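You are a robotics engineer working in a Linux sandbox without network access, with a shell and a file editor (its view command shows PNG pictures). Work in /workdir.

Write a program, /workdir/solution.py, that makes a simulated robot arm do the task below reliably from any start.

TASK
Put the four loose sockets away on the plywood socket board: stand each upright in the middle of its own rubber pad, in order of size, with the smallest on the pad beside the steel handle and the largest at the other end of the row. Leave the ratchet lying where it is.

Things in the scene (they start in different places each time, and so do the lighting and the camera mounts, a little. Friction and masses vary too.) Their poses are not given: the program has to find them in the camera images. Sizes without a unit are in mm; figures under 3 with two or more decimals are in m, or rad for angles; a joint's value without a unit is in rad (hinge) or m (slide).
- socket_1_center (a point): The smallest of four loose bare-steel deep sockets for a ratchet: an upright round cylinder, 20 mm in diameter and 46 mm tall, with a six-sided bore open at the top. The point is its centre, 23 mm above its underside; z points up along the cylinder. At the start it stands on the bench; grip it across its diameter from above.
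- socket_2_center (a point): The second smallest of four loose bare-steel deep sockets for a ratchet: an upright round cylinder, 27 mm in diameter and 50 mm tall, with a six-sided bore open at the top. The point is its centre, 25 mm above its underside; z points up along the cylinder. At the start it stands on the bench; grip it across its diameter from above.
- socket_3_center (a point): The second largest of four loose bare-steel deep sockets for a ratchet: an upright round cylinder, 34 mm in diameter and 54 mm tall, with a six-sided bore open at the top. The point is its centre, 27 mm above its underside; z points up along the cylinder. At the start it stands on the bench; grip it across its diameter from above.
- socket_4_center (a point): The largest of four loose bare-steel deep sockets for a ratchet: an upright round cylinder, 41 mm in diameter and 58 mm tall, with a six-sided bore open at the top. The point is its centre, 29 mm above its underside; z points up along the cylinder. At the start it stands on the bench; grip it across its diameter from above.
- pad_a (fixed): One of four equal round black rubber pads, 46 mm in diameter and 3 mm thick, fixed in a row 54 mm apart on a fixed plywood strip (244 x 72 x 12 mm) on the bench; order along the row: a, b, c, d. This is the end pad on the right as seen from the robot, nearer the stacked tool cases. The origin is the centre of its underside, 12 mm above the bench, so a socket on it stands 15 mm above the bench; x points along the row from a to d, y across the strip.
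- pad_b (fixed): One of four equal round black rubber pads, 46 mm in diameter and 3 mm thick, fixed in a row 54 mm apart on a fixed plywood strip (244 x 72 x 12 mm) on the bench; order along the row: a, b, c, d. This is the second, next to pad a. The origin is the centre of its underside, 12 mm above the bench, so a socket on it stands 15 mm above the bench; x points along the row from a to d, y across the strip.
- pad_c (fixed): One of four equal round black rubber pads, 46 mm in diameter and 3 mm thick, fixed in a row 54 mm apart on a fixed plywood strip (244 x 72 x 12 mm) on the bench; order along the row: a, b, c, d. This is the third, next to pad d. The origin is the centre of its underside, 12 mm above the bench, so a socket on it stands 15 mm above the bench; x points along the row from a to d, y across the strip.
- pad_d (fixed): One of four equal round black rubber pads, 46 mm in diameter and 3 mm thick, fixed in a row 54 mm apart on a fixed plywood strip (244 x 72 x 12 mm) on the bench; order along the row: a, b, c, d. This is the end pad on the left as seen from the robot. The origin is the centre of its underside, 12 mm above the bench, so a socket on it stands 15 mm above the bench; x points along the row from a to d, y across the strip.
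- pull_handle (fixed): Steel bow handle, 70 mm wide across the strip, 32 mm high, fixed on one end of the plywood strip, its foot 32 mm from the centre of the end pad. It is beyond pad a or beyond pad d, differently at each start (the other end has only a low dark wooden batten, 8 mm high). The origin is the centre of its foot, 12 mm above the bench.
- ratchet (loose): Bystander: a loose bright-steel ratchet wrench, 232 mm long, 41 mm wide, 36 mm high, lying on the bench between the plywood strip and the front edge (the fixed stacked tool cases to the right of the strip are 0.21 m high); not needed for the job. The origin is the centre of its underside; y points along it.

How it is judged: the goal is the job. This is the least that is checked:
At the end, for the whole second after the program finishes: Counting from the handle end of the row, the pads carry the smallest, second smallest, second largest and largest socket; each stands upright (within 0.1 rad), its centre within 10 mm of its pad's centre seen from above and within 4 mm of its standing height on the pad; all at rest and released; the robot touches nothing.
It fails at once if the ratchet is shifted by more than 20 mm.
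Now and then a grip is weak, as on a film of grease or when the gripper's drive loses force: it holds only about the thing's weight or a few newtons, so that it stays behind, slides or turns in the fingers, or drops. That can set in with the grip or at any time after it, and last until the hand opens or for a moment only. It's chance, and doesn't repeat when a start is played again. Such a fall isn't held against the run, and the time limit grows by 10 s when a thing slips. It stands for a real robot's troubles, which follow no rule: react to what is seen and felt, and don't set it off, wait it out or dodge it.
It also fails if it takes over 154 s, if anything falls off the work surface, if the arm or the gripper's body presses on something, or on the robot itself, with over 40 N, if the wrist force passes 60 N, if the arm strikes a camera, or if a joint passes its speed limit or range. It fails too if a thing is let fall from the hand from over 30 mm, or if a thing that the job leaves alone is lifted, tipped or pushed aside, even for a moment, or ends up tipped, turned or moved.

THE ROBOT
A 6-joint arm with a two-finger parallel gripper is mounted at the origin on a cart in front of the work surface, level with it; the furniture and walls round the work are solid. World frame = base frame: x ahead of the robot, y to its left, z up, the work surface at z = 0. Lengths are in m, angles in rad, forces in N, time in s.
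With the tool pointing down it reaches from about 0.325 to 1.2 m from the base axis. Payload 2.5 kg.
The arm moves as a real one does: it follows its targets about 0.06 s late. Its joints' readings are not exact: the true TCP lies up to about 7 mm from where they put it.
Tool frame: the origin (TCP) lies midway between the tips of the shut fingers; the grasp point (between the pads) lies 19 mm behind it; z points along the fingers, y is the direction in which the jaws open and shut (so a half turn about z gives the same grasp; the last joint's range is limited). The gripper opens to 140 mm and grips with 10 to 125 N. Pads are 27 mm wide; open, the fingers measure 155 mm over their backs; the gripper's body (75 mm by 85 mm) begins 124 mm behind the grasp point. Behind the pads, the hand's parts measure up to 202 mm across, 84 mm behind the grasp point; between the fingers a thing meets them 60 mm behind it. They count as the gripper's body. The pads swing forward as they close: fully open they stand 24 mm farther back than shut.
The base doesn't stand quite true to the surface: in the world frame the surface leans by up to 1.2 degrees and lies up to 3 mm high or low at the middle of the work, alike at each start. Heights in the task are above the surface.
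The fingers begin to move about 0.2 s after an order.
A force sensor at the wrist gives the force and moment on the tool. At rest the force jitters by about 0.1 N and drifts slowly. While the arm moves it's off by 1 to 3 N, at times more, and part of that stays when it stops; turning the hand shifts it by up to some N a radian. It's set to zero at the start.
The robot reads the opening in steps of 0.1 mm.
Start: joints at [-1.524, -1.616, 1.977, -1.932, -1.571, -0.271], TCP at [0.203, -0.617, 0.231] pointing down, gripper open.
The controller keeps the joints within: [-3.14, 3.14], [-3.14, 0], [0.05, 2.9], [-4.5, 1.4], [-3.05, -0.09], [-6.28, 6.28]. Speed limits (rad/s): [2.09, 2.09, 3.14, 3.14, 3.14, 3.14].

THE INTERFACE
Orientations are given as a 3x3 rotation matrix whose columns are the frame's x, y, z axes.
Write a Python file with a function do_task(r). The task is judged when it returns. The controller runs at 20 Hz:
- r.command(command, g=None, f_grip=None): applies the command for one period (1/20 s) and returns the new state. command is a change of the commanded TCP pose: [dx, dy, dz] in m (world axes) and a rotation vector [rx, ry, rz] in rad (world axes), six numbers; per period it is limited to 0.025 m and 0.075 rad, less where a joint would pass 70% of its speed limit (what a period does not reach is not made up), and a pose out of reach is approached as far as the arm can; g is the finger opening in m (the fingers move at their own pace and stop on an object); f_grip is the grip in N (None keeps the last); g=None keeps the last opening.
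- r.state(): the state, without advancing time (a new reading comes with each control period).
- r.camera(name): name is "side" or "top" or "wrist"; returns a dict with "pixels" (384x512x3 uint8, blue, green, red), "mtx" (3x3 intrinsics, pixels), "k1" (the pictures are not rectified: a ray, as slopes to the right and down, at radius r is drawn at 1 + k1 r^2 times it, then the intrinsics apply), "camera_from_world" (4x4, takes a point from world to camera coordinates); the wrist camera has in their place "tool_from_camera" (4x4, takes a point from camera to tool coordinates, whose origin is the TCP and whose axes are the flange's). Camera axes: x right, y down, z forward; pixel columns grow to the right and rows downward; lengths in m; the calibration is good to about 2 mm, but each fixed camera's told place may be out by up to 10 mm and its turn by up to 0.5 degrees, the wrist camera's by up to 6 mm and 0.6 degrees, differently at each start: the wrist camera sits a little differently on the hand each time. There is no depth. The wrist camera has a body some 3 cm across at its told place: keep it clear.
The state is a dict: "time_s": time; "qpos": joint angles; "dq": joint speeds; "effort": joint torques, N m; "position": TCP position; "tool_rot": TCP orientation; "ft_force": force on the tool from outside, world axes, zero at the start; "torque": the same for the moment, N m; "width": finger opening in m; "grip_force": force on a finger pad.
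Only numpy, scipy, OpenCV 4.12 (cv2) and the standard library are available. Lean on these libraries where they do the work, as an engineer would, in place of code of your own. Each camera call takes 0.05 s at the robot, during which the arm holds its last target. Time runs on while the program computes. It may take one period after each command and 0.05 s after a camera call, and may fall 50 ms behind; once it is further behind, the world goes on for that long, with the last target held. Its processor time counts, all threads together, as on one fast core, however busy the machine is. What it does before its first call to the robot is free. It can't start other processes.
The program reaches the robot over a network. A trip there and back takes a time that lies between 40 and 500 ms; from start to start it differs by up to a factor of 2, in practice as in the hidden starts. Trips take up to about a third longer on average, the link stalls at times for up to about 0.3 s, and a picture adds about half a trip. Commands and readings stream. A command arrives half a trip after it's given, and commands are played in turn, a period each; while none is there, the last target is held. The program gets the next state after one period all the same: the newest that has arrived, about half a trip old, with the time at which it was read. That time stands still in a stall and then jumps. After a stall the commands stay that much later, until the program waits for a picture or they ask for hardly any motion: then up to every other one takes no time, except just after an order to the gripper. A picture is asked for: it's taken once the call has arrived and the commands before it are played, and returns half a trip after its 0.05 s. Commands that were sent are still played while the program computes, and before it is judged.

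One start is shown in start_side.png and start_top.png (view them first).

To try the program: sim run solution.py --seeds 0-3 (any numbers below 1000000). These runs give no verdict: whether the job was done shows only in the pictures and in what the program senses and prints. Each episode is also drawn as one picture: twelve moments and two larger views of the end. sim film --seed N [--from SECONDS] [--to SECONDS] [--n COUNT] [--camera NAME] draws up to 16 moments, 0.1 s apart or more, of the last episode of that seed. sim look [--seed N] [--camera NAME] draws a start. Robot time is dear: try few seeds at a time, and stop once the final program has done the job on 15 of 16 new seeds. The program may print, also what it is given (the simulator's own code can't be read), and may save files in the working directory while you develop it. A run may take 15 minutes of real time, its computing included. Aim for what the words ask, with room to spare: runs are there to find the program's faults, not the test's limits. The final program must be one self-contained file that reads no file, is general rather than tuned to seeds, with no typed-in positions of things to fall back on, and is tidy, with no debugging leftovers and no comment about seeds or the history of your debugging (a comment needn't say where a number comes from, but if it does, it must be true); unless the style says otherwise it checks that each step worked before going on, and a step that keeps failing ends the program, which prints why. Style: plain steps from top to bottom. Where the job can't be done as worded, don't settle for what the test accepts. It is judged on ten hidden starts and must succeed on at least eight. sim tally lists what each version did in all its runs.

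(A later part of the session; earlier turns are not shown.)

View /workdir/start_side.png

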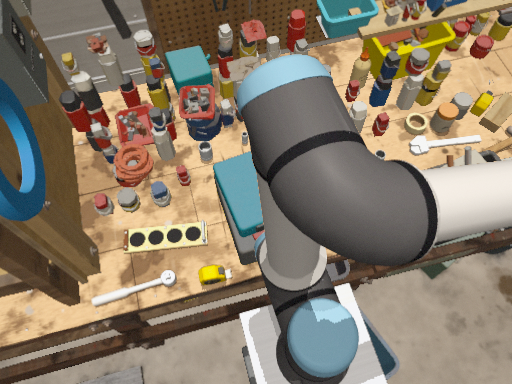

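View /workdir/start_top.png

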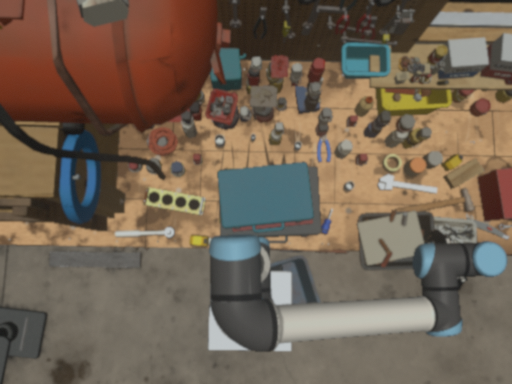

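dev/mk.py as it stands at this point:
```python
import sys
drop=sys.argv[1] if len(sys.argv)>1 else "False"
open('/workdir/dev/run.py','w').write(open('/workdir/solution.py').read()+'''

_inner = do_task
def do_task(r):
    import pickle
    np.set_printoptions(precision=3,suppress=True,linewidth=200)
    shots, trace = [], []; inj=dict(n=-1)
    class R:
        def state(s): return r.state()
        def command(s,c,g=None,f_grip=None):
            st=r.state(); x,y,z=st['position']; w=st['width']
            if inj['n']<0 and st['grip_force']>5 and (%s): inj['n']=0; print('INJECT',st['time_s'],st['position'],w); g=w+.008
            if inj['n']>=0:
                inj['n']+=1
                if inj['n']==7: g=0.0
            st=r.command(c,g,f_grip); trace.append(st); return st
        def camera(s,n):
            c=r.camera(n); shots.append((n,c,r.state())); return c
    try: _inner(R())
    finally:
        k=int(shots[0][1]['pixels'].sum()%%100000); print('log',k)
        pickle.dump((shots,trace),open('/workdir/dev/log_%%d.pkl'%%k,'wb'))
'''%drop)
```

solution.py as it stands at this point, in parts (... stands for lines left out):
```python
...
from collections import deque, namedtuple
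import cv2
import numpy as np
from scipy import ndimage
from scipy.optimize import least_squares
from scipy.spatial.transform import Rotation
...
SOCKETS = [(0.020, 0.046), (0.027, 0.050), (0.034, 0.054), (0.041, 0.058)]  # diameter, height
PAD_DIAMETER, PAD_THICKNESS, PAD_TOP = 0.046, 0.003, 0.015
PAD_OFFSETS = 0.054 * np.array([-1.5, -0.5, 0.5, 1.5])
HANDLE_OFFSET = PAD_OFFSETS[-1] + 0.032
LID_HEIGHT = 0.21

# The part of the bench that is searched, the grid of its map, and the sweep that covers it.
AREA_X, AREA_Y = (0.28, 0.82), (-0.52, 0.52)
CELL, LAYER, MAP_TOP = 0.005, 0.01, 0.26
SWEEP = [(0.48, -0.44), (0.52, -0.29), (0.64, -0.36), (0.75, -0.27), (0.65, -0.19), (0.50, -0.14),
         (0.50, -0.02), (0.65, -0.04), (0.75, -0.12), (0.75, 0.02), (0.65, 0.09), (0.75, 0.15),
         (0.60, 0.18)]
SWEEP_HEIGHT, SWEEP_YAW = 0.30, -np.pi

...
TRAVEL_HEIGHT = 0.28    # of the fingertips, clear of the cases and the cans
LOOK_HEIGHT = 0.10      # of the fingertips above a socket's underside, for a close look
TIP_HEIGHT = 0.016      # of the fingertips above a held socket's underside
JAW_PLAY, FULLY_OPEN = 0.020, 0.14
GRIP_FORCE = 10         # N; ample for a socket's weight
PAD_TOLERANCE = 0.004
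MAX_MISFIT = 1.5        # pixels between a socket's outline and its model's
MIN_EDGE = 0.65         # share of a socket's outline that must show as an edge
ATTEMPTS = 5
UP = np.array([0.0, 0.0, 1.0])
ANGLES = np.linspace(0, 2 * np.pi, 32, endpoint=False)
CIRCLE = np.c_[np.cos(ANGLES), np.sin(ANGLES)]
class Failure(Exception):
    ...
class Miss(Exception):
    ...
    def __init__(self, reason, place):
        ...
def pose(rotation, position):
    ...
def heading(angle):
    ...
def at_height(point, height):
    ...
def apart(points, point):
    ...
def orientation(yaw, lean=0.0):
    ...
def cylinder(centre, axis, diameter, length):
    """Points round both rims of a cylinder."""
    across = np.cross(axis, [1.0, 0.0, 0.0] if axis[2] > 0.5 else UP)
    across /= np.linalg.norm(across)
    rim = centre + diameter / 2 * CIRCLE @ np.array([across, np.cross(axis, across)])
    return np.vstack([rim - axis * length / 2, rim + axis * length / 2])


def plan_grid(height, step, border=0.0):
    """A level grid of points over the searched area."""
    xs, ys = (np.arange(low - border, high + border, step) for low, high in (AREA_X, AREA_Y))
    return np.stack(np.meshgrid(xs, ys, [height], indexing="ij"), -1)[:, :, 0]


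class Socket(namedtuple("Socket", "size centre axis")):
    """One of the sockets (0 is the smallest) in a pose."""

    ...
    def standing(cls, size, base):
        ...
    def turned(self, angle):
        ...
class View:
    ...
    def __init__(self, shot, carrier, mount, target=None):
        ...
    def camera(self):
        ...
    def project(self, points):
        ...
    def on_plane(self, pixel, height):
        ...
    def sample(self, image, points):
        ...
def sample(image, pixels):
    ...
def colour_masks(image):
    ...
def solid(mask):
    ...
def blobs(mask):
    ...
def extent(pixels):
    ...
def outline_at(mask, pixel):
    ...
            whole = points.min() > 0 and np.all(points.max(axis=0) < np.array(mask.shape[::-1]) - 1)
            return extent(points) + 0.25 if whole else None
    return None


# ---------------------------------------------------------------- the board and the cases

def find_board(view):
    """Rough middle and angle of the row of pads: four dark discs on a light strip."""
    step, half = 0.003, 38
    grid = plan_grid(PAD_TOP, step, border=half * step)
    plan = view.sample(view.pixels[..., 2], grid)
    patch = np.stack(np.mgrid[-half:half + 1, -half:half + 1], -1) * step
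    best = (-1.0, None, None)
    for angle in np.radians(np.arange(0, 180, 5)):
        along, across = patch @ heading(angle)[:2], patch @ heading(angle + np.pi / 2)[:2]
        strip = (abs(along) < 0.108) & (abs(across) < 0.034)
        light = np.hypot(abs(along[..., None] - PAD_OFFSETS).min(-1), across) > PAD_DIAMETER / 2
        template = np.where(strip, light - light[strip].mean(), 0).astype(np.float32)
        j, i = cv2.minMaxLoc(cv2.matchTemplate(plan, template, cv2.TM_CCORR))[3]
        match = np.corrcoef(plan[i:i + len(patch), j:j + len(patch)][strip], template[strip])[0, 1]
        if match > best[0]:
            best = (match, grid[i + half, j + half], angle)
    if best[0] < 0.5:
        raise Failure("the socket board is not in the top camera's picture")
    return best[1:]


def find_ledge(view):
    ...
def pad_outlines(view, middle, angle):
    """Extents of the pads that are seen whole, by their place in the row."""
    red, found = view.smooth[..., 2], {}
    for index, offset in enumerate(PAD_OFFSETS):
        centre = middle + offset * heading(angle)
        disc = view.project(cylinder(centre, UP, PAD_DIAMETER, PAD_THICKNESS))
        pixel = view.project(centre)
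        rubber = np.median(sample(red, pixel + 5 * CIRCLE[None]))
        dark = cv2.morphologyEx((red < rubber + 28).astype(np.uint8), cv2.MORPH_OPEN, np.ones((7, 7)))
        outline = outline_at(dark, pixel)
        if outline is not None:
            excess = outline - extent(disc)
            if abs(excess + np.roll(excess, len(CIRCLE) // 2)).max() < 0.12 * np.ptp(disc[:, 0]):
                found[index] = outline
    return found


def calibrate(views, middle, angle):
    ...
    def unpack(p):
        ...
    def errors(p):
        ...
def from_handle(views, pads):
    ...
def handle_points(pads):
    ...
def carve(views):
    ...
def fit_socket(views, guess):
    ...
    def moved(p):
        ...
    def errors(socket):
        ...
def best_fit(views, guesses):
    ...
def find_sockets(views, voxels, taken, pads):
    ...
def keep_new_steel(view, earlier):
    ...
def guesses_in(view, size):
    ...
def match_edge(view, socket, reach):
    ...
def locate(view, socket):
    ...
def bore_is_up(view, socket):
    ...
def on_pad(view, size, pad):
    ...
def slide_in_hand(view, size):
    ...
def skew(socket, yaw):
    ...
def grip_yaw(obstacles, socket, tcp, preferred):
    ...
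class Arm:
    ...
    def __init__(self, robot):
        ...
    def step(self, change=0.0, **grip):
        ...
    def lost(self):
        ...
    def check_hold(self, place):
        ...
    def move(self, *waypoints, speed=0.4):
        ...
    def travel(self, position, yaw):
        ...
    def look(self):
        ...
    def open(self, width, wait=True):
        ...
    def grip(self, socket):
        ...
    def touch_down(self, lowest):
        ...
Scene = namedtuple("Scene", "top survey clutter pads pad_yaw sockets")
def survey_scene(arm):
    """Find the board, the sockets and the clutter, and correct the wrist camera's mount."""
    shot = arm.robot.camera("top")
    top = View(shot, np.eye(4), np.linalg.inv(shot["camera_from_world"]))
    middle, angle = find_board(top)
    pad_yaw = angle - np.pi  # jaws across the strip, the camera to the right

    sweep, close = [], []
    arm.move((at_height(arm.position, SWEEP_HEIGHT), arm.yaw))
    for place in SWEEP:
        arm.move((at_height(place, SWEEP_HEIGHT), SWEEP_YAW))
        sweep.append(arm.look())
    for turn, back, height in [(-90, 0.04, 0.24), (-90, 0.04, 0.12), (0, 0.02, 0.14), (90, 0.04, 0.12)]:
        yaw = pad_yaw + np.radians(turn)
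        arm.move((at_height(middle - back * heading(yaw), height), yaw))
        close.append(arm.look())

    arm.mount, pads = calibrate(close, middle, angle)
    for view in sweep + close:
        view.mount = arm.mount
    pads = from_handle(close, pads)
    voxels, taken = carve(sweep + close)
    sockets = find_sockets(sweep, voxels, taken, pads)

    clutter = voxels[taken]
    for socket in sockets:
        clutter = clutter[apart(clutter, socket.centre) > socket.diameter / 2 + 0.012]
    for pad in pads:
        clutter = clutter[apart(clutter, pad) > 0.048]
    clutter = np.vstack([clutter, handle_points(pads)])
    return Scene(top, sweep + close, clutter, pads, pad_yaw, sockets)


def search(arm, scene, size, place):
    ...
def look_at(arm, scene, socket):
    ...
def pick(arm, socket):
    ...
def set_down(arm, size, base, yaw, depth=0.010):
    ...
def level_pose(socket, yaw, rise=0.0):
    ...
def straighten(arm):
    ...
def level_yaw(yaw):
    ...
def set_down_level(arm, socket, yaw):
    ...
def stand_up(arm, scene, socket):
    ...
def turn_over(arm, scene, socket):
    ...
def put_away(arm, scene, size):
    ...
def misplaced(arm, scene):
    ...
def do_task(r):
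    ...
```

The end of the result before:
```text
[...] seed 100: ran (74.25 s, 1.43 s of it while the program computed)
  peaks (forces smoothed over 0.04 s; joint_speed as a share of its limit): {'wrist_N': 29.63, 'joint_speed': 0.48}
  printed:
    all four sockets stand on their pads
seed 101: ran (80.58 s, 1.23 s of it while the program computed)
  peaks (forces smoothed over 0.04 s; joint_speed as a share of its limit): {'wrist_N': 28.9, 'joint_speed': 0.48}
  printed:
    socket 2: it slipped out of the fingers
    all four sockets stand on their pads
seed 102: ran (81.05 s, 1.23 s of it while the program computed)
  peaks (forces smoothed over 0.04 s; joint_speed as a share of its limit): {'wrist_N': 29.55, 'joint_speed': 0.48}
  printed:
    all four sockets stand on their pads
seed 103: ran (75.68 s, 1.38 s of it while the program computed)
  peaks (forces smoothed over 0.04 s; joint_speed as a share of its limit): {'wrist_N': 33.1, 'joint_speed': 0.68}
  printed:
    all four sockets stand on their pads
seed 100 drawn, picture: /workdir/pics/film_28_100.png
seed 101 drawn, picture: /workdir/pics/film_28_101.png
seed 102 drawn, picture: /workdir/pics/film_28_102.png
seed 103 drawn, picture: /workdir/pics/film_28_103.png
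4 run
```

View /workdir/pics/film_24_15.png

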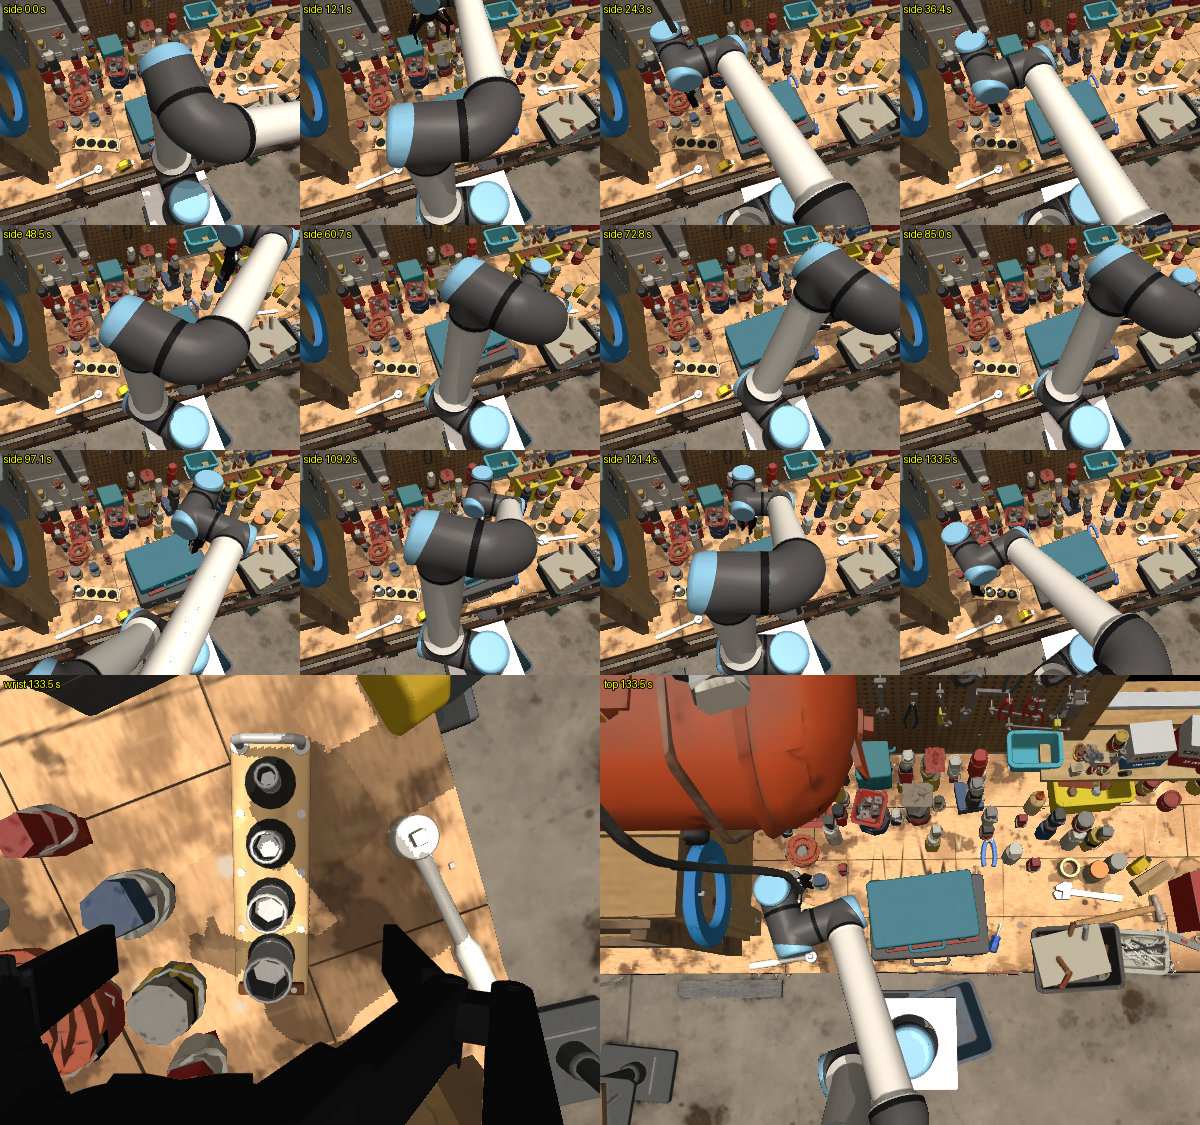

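```bash
cd /workdir; sim run solution.py --seeds 104-109 | sed 's/(forces.*limit)//'
```

```text
seed 104: ran (77.38 s, 1.36 s of it while the program computed)
  peaks : {'wrist_N': 31.1, 'joint_speed': 0.48}
  printed:
    all four sockets stand on their pads
seed 105: ran (23.41 s, 0.07 s of it while the program computed)
  peaks : {'wrist_N': 2.89, 'joint_speed': 0.48}
  printed:
    stopped: the wrist camera does not see the pads
seed 106: ran (83.77 s, 1.52 s of it while the program computed)
  peaks : {'wrist_N': 32.54, 'joint_speed': 0.64}
  printed:
    socket 4: it slipped out of the fingers
    socket 4: it slipped out of the fingers
    all four sockets stand on their pads
seed 107: ran (76.07 s, 0.92 s of it while the program computed)
  peaks : {'wrist_N': 28.99, 'joint_speed': 0.59}
  printed:
    all four sockets stand on their pads
seed 108: ran (77.48 s, 1.18 s of it while the program computed)
  peaks : {'wrist_N': 26.84, 'joint_speed': 0.48}
  printed:
    all four sockets stand on their pads
seed 109: ran (22.72 s)
  peaks : {'wrist_N': 2.98, 'joint_speed': 0.48}
  printed:
    stopped: the wrist camera does not see the pads
seed 104 drawn, picture: /workdir/pics/film_34_104.png
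seed 105 drawn, picture: /workdir/pics/film_34_105.png
seed 106 drawn, picture: /workdir/pics/film_34_106.png
seed 107 drawn, picture: /workdir/pics/film_34_107.png
seed 108 drawn, picture: /workdir/pics/film_34_108.png
seed 109 drawn, picture: /workdir/pics/film_34_109.png
6 run
```

```bash
cd /workdir; mv dev/log_* dev/old; python3 dev/mk.py; sim run dev/run.py --seeds 105,109 | grep -v peaks; cat > dev/t6.py <<'E'
import sys,glob,time,pickle
sys.path.insert(0,'.')
from solution import *
rows=[]
for f in sorted(glob.glob('dev/log_*')):
    sh,tr=pickle.load(open(f,'rb'));top=sh[0][1]
    top=View(top,np.eye(4),np.linalg.inv(top['camera_from_world']));mid,ang=find_board(top);print(f,mid,ang)
    V=[View(c,pose(s['tool_rot'],s['position']),c['tool_from_camera']) for n,c,s in sh[-4:]]
    ims=[]
    for v in V:
        im=v.pixels.copy();print(list(pad_outlines(v,mid,ang)))
        for o in PAD_OFFSETS: cv2.circle(im,tuple(v.project(mid+o*heading(ang)).astype(int)),5,(0,255,0))
        ims.append(im)
    rows.append(np.hstack(ims))
cv2.imwrite('/tmp/m.png',np.vstack(rows))
E
python3 dev/t6.py
```

View /tmp/m.png

```text
seed 105: ran (23.43 s, 0.12 s of it while the program computed)
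  printed:
    stopped: the wrist camera does not see the pads
    log 34838
seed 109: ran (22.87 s, 0.12 s of it while the program computed)
  printed:
    stopped: the wrist camera does not see the pads
    log 36119
seed 105 drawn, picture: /workdir/pics/film_36_105.png
seed 109 drawn, picture: /workdir/pics/film_36_109.png
2 run
dev/log_34838.pkl [0.436 0.341 0.015] 1.3089969389957472
[0, 1, 2]
[0, 1, 2]
[]
[]
dev/log_36119.pkl [0.412 0.296 0.015] 1.3089969389957472
[]
[]
[2, 3]
[0, 1, 2, 3]
```

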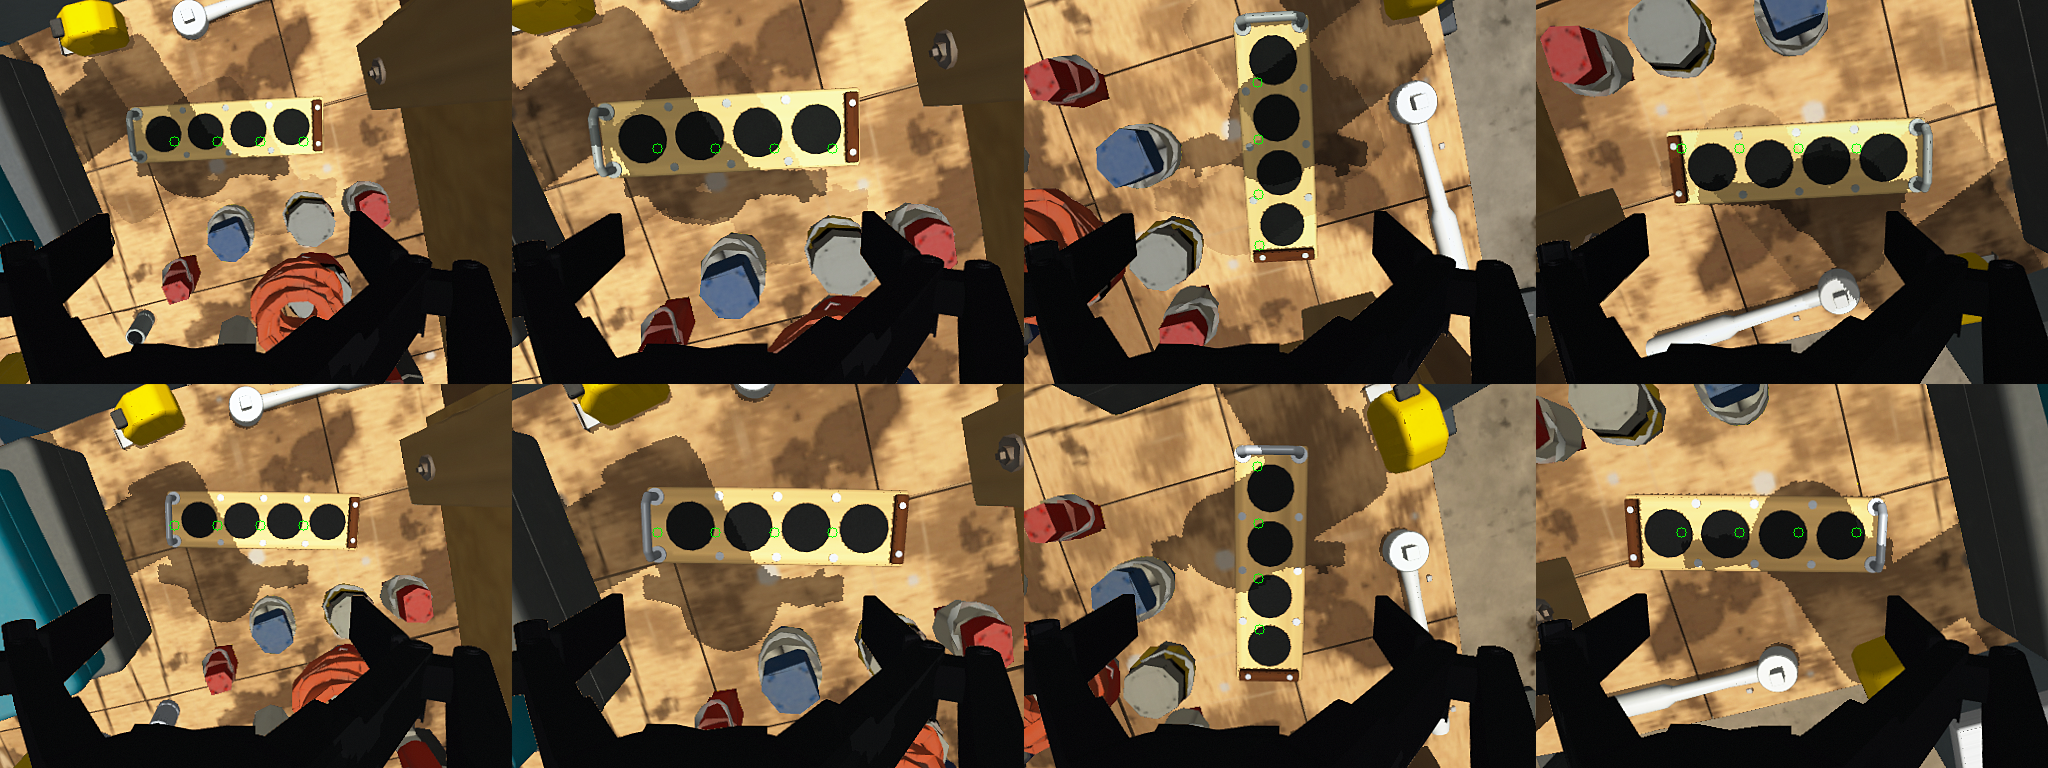

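```bash
cd /workdir; python3 - <<'E'
s=open('solution.py').read()
def rep(a,b):
    global s
    assert s.count(a)==1,a
    s=s.replace(a,b)
rep('''def plan_grid(height, step, border=0.0):
    """A level grid of points over the searched area."""
    xs, ys = (np.arange(low - border, high + border, step) for low, high in (AREA_X, AREA_Y))
''','''def plan_grid(height, step, area=AREA, border=0.0):
    """A level grid of points over an area, given as ranges of x and y."""
    xs, ys = (np.arange(low - border, high + border, step) for low, high in area)
''')
rep("AREA_X, AREA_Y = (0.28, 0.82), (-0.52, 0.52)","AREA = (0.28, 0.82), (-0.52, 0.52)")
rep('''def find_board(view):''','''def find_board(view, area, angles):''')
rep("grid = plan_grid(PAD_TOP, step, border=half * step)","grid = plan_grid(PAD_TOP, step, area, border=half * step)")
rep("for angle in np.radians(np.arange(0, 180, 5)):","for angle in angles:")
rep("the socket board is not in the top camera's picture","the socket board is not to be seen")
rep('''by their place in the row."""
''','''by their place in the row."""
    area = middle[:2, None] + [-0.06, 0.06]
    middle, angle = find_board(view, area, angle + np.radians(np.arange(-9, 10, 3)))
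''')
rep("middle, angle = find_board(top)","middle, angle = find_board(top, AREA, np.radians(np.arange(0, 180, 5)))")
rep("""    pads = from_handle(close, pads)
""","""    top.mount[:2, 3] += (pads.mean(axis=0) - middle)[:2]
    pads = from_handle(close, pads)
""")
rep("and correct the wrist camera's mount.","and correct the cameras' mounts.")
open('solution.py','w').write(s)
E
cat > dev/t6.py <<'E'
import sys,glob,time,pickle
sys.path.insert(0,'.')
from solution import *
import solution as S
np.set_printoptions(precision=3,suppress=True,linewidth=200)
for f in sorted(glob.glob('dev/log_*')+glob.glob('dev/old/log_*')):
    sh,tr=pickle.load(open(f,'rb'));top=sh[0][1]
    top=View(top,np.eye(4),np.linalg.inv(top['camera_from_world']));mid,ang=find_board(top,AREA,np.radians(np.arange(0,180,5)))
    n=next(i for i,(_,c,s) in enumerate(sh) if i and s['position'][2]<.25)
    V=[View(c,pose(s['tool_rot'],s['position']),c['tool_from_camera']) for _,c,s in sh[1:n+4]]
    cnt=[len(pad_outlines(v,mid,ang)) for v in V[-4:]]
    mount,pads=calibrate(V[-4:],mid,ang)
    for v in V: v.mount=mount
    top.mount[:2,3]+=(pads.mean(0)-mid)[:2]
    pads=from_handle(V[-4:],pads);vox,tk=carve(V);so=find_sockets(V[:-4],vox,tk,pads)
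    cl=vox[tk]
    for s in so: cl=cl[apart(cl,s.centre)>s.diameter/2+.012]
    print(f[-10:],cnt,pads.mean(0)-mid,find_ledge(top),np.array([fit_socket(V[:-4],s)[0] for s in so]),[(round(s.centre[1],2).item(),int(np.degrees(grip_yaw(cl,s,s.base+.016*UP,ang-np.pi)))) for s in sorted(so,key=lambda s:s.centre[1])])
E
python3 dev/t6.py
```

```text
_34838.pkl [4, 4, 4, 4] [-0.018 -0.017 -0.003] [ 0.405 -0.16   0.21 ] [0.721 0.666 0.701 0.908] [(-0.38, -105), (-0.16, -105), (-0.01, -124), (0.13, -185)]
_36119.pkl [4, 4, 4, 4] [ 0.002  0.022 -0.002] [ 0.41  -0.155  0.21 ] [0.613 0.47  0.474 0.536] [(-0.38, -105), (-0.18, -84), (-0.0, -145), (0.12, -175)]
_12622.pkl [4, 4, 4, 4] [-0.005  0.004 -0.003] [ 0.41 -0.16  0.21] [0.648 0.636 0.444 0.679] [(-0.37, -20), (-0.19, -70), (0.03, -170), (0.15, -180)]
_22556.pkl [4, 4, 4, 4] [-0.016 -0.003 -0.002] [ 0.42 -0.16  0.21] [0.585 0.486 0.634 0.542] [(-0.38, 0), (-0.19, -80), (-0.01, -140), (0.14, -190)]
_36927.pkl [4, 4, 4, 4] [-0.017 -0.005 -0.001] [ 0.405 -0.16   0.21 ] [0.482 0.539 0.35  0.474] [(-0.39, 5), (-0.17, -105), (-0.01, -235), (0.14, -185)]
_42618.pkl [4, 4, 4, 4] [ 0.004 -0.002 -0.008] [ 0.42  -0.155  0.21 ] [0.383 0.571 0.696 0.642] [(-0.37, -20), (-0.18, -90), (0.01, -140), (0.12, -180)]
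_44177.pkl [4, 4, 4, 4] [-0.004  0.006  0.   ] [ 0.41 -0.16  0.21] [0.48  0.414 0.411 0.546] [(-0.37, -14), (-0.17, -95), (0.03, -165), (0.11, -175)]
_46956.pkl [3, 4, 4, 4] [-0.004 -0.007 -0.007] [ 0.42  -0.155  0.21 ] [0.478 0.548 0.49  0.503] [(-0.39, -40), (-0.18, -80), (0.0, -220), (0.12, -180)]
_64534.pkl [4, 4, 4, 4] [-0.008 -0.01   0.001] [ 0.42 -0.16  0.21] [0.516 0.524 0.399 0.52 ] [(-0.36, -180), (-0.19, -70), (-0.01, -140), (0.11, -180)]
_73115.pkl [4, 4, 4, 4] [-0.001 -0.006 -0.   ] [ 0.415 -0.16   0.21 ] [0.648 0.459 0.488 0.625] [(-0.39, -60), (-0.18, -90), (-0.02, -230), (0.15, -180)]
og_778.pkl [4, 4, 4, 4] [-0.003  0.002 -0.006] [ 0.405 -0.16   0.21 ] [0.637 0.64  0.632 0.617] [(-0.37, -24), (-0.19, -84), (-0.01, -235), (0.12, -175)]
_79541.pkl [4, 4, 4, 4] [ 0.012  0.003 -0.006] [ 0.425 -0.155  0.21 ] [0.578 0.473 0.443 0.587] [(-0.38, -190), (-0.17, -90), (0.03, -160), (0.12, -180)]
g_8728.pkl [4, 4, 4, 4] [-0.01   0.    -0.003] [ 0.41 -0.16  0.21] [0.591 0.63  0.667 0.52 ] [(-0.38, -24), (-0.16, -105), (0.02, -115), (0.13, -185)]
_97427.pkl [4, 4, 4, 4] [ 0.    -0.009 -0.003] [ 0.425 -0.155  0.21 ] [0.586 0.43  0.415 0.614] [(-0.36, 5), (-0.15, -105), (0.02, -165), (0.11, -175)]
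```

```bash
cd /workdir; sim run solution.py --seeds 200-205 | sed 's/(forces.*limit)//'
```

```text
seed 200: ran (77.42 s, 1.61 s of it while the program computed)
  peaks : {'wrist_N': 30.29, 'joint_speed': 0.48}
  printed:
    socket 4: it slipped out of the fingers
    all four sockets stand on their pads
seed 201: ran (78.73 s, 1.55 s of it while the program computed)
  peaks : {'wrist_N': 31.7, 'joint_speed': 0.61}
  printed:
    all four sockets stand on their pads
seed 202: ran (76.76 s, 1.26 s of it while the program computed)
  peaks : {'wrist_N': 30.6, 'joint_speed': 0.48}
  printed:
    all four sockets stand on their pads
seed 203: ran (81.65 s, 1.24 s of it while the program computed)
  peaks : {'wrist_N': 31.5, 'joint_speed': 0.48}
  printed:
    socket 4: it slipped out of the fingers
    all four sockets stand on their pads
seed 204: ran (77.85 s, 1.27 s of it while the program computed)
  peaks : {'wrist_N': 31.29, 'joint_speed': 0.48}
  printed:
    socket 2: it slipped out of the fingers
    all four sockets stand on their pads
seed 205: ran (80.19 s, 1.57 s of it while the program computed)
  peaks : {'wrist_N': 32.13, 'joint_speed': 0.67}
  printed:
    all four sockets stand on their pads
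seed 200 drawn, picture: /workdir/pics/film_42_200.png
seed 201 drawn, picture: /workdir/pics/film_42_201.png
seed 202 drawn, picture: /workdir/pics/film_42_202.png
seed 203 drawn, picture: /workdir/pics/film_42_203.png
seed 204 drawn, picture: /workdir/pics/film_42_204.png
seed 205 drawn, picture: /workdir/pics/film_42_205.png
6 run
```

```bash
cd /workdir; sim run solution.py --seeds 206-210 | sed 's/(forces.*limit)//'
```

```text
seed 206: ran (74.23 s, 1.22 s of it while the program computed)
  peaks : {'wrist_N': 33.18, 'joint_speed': 0.48}
  printed:
    all four sockets stand on their pads
seed 207: ran (77.61 s, 1.32 s of it while the program computed)
  peaks : {'wrist_N': 35.03, 'joint_speed': 0.68}
  printed:
    all four sockets stand on their pads
seed 208: ran (75.63 s, 1.49 s of it while the program computed)
  peaks : {'wrist_N': 30.04, 'joint_speed': 0.48}
  printed:
    all four sockets stand on their pads
seed 209: ran (78.48 s, 1.31 s of it while the program computed)
  peaks : {'wrist_N': 33.45, 'joint_speed': 0.48}
  printed:
    all four sockets stand on their pads
seed 210: ran (74.06 s, 1.77 s of it while the program computed)
  peaks : {'wrist_N': 30.91, 'joint_speed': 0.68}
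  printed:
    all four sockets stand on their pads
seed 206 drawn, picture: /workdir/pics/film_47_206.png
seed 207 drawn, picture: /workdir/pics/film_47_207.png
seed 208 drawn, picture: /workdir/pics/film_47_208.png
seed 209 drawn, picture: /workdir/pics/film_47_209.png
seed 210 drawn, picture: /workdir/pics/film_47_210.png
5 run
```

```bash
cd /workdir; sim run solution.py --seeds 211-215 | sed 's/(forces.*limit)//'; python3 -c "
import cv2,glob,numpy as np
W=[];T=[]
for s in range(200,216):
    im=cv2.imread(glob.glob(f'pics/film_*_{s}.png')[0]);w=im[675:1075,180:460].copy();cv2.putText(w,str(s),(5,40),0,.8,(0,255,0),2);W.append(w)
    T.append(cv2.resize(im[810:990,720:1040],None,fx=1.5,fy=1.5))
cv2.imwrite('/tmp/m.png',np.vstack([np.hstack(W[:8]),np.hstack(W[8:])]))
cv2.imwrite('/tmp/m1.png',np.vstack([np.hstack(T[i:i+4]) for i in range(0,16,4)]))"; sim tally | tail -30; grep -n -i "dbg\|seed" solution.py
```

View /tmp/m.png

View /tmp/m1.png

```text
seed 211: ran (76.53 s, 1.29 s of it while the program computed)
  peaks : {'wrist_N': 32.99, 'joint_speed': 0.48}
  printed:
    all four sockets stand on their pads
seed 212: ran (84.51 s, 1.42 s of it while the program computed)
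  peaks : {'wrist_N': 35.89, 'joint_speed': 0.48}
  printed:
    socket 1: it slipped out of the fingers
    all four sockets stand on their pads
seed 213: ran (75.18 s, 1.31 s of it while the program computed)
  peaks : {'wrist_N': 30.08, 'joint_speed': 0.66}
  printed:
    all four sockets stand on their pads
seed 214: ran (78.58 s, 1.35 s of it while the program computed)
  peaks : {'wrist_N': 33.06, 'joint_speed': 0.48}
  printed:
    all four sockets stand on their pads
seed 215: ran (77.68 s, 0.79 s of it while the program computed)
  peaks : {'wrist_N': 36.96, 'joint_speed': 0.58}
  printed:
    all four sockets stand on their pads
seed 211 drawn, picture: /workdir/pics/film_52_211.png
seed 212 drawn, picture: /workdir/pics/film_52_212.png
seed 213 drawn, picture: /workdir/pics/film_52_213.png
seed 214 drawn, picture: /workdir/pics/film_52_214.png
seed 215 drawn, picture: /workdir/pics/film_52_215.png
5 run
versions 1-3: 8 runs
version 4, dev/p3.py: 3 runs, on seeds 1-3; peak wrist force 6 N, highest fall 0 mm, largest shift of a thing to be left alone 0 mm
version 5, dev/run.py: 2 runs, on seeds 4-5; peak wrist force 62 N, highest fall 0 mm, largest shift of a thing to be left alone 0 mm
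version 6, dev/run.py: 4 runs, on seeds 6-9; peak wrist force 36 N, highest fall 0 mm, largest shift of a thing to be left alone 0 mm
version 7, dev/run.py: 1 runs, on seeds 10; peak wrist force 61 N, highest fall 225 mm, largest shift of a thing to be left alone 0 mm
version 8, dev/run.py: 2 runs, on seeds 11-12; peak wrist force 29 N, highest fall 210 mm, largest shift of a thing to be left alone 0 mm
version 9, dev/run.py: 1 runs, on seeds 13; peak wrist force 6 N, highest fall 208 mm, largest shift of a thing to be left alone 0 mm
version 10, dev/run.py: 1 runs, on seeds 14; peak wrist force 36 N, highest fall 60 mm, largest shift of a thing to be left alone 0 mm
version 11, dev/run.py: 1 runs, on seeds 14; peak wrist force 30 N, highest fall 60 mm, largest shift of a thing to be left alone 0 mm
version 12, dev/run.py: 1 runs, on seeds 15; peak wrist force 28 N, highest fall 188 mm, largest shift of a thing to be left alone 0 mm
version 13, solution.py: 10 runs, on seeds 100-109; peak wrist force 33 N, highest fall 0 mm, largest shift of a thing to be left alone 0 mm
version 14, dev/run.py: 2 runs, on seeds 105,109; peak wrist force 3 N, highest fall 0 mm, largest shift of a thing to be left alone 0 mm
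version 15, solution.py as it stands: 16 runs, on seeds 200-215; peak wrist force 37 N, highest fall 0 mm, largest shift of a thing to be left alone 0 mm
```

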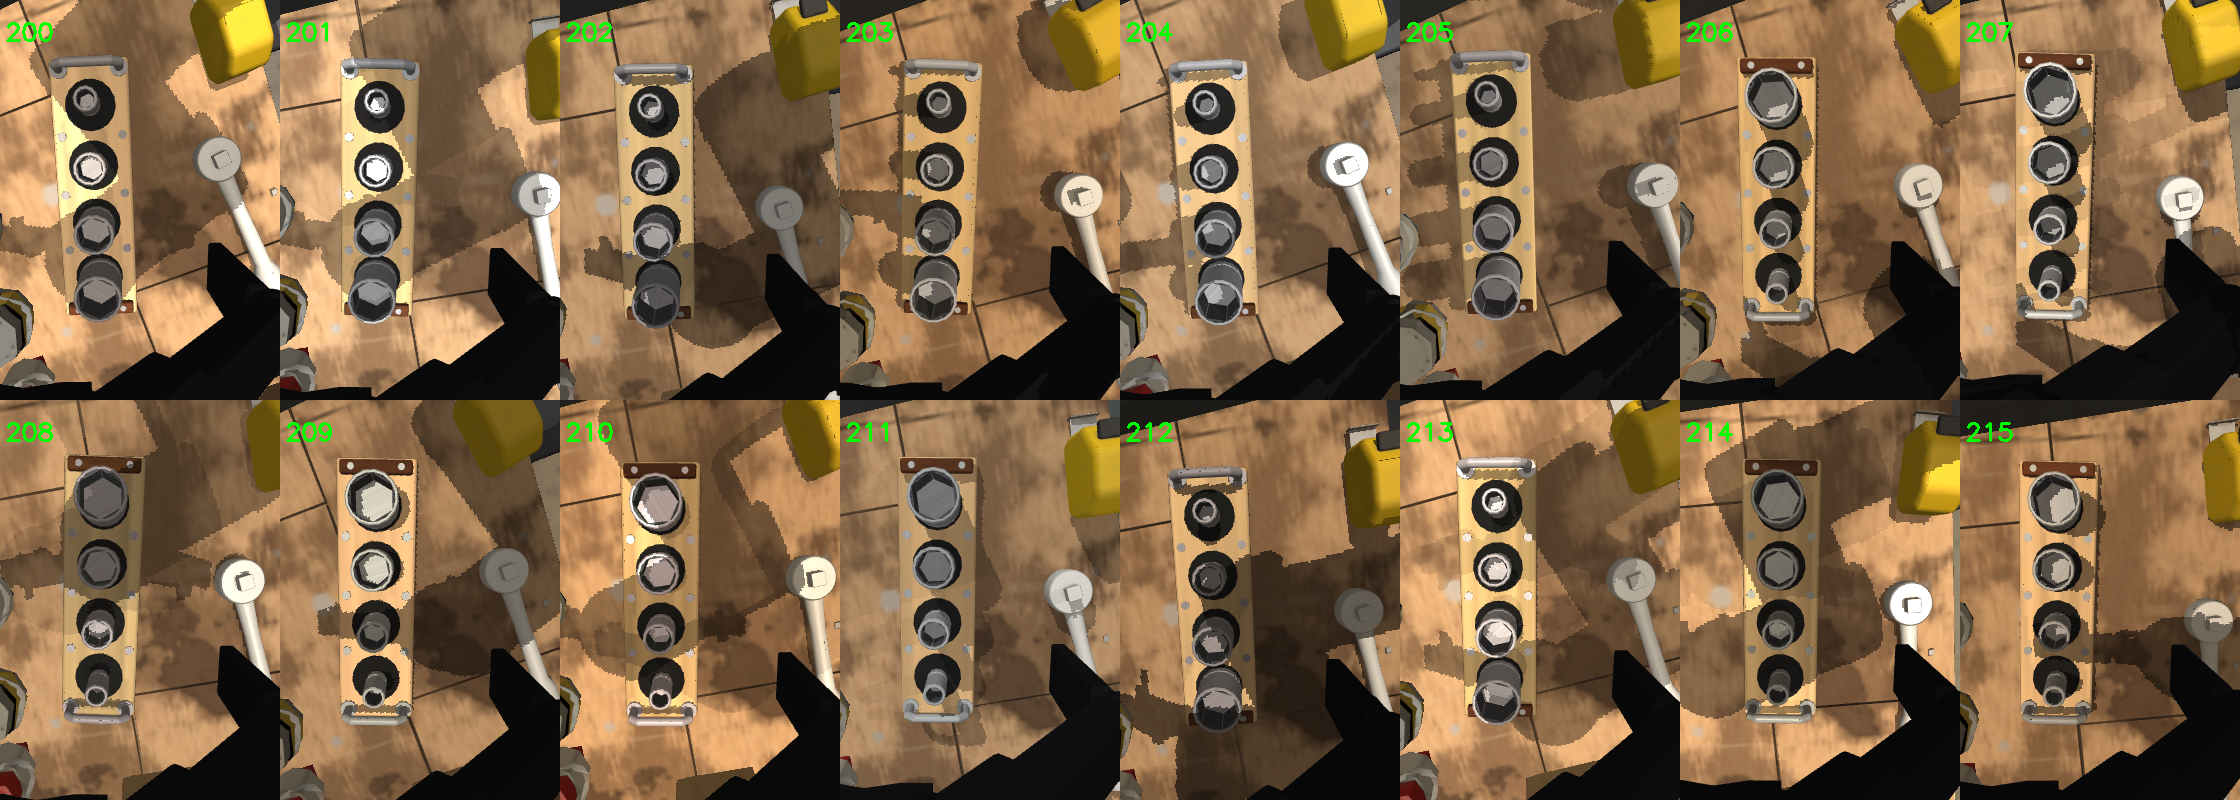

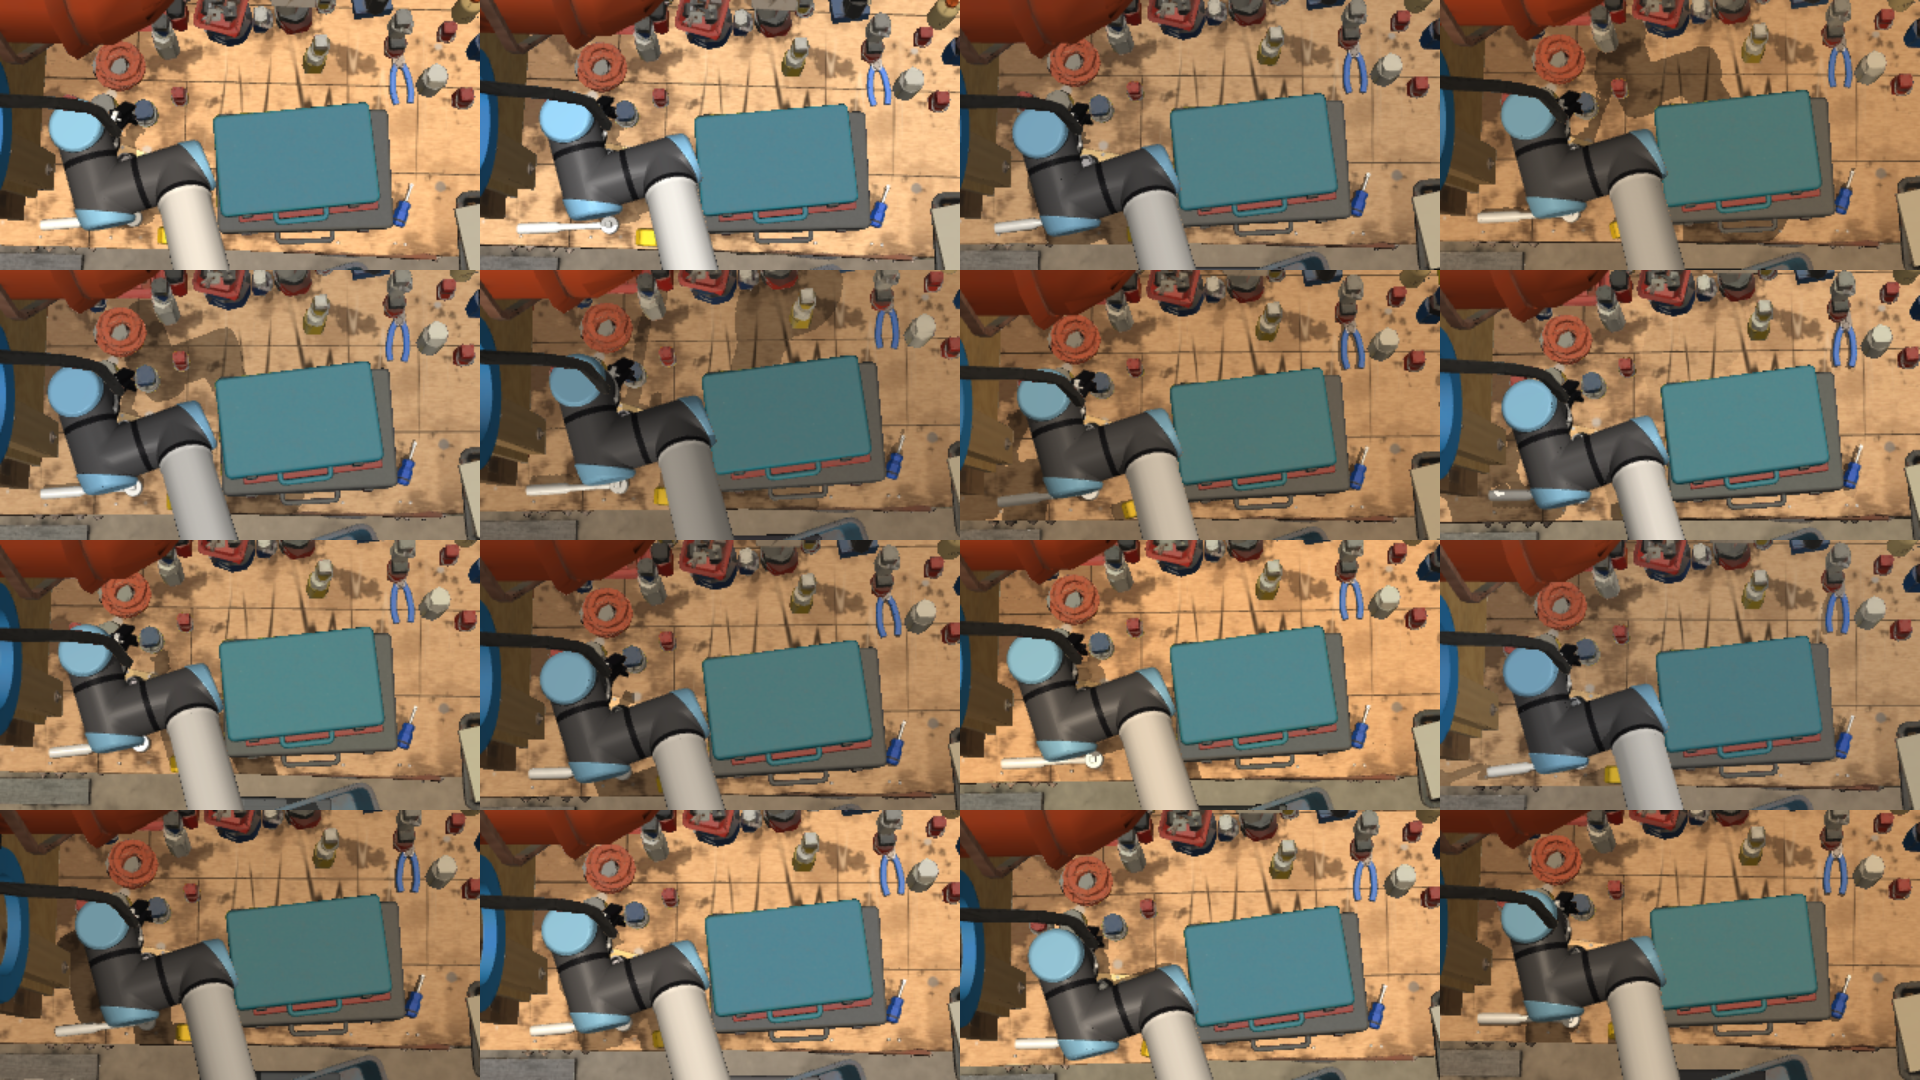

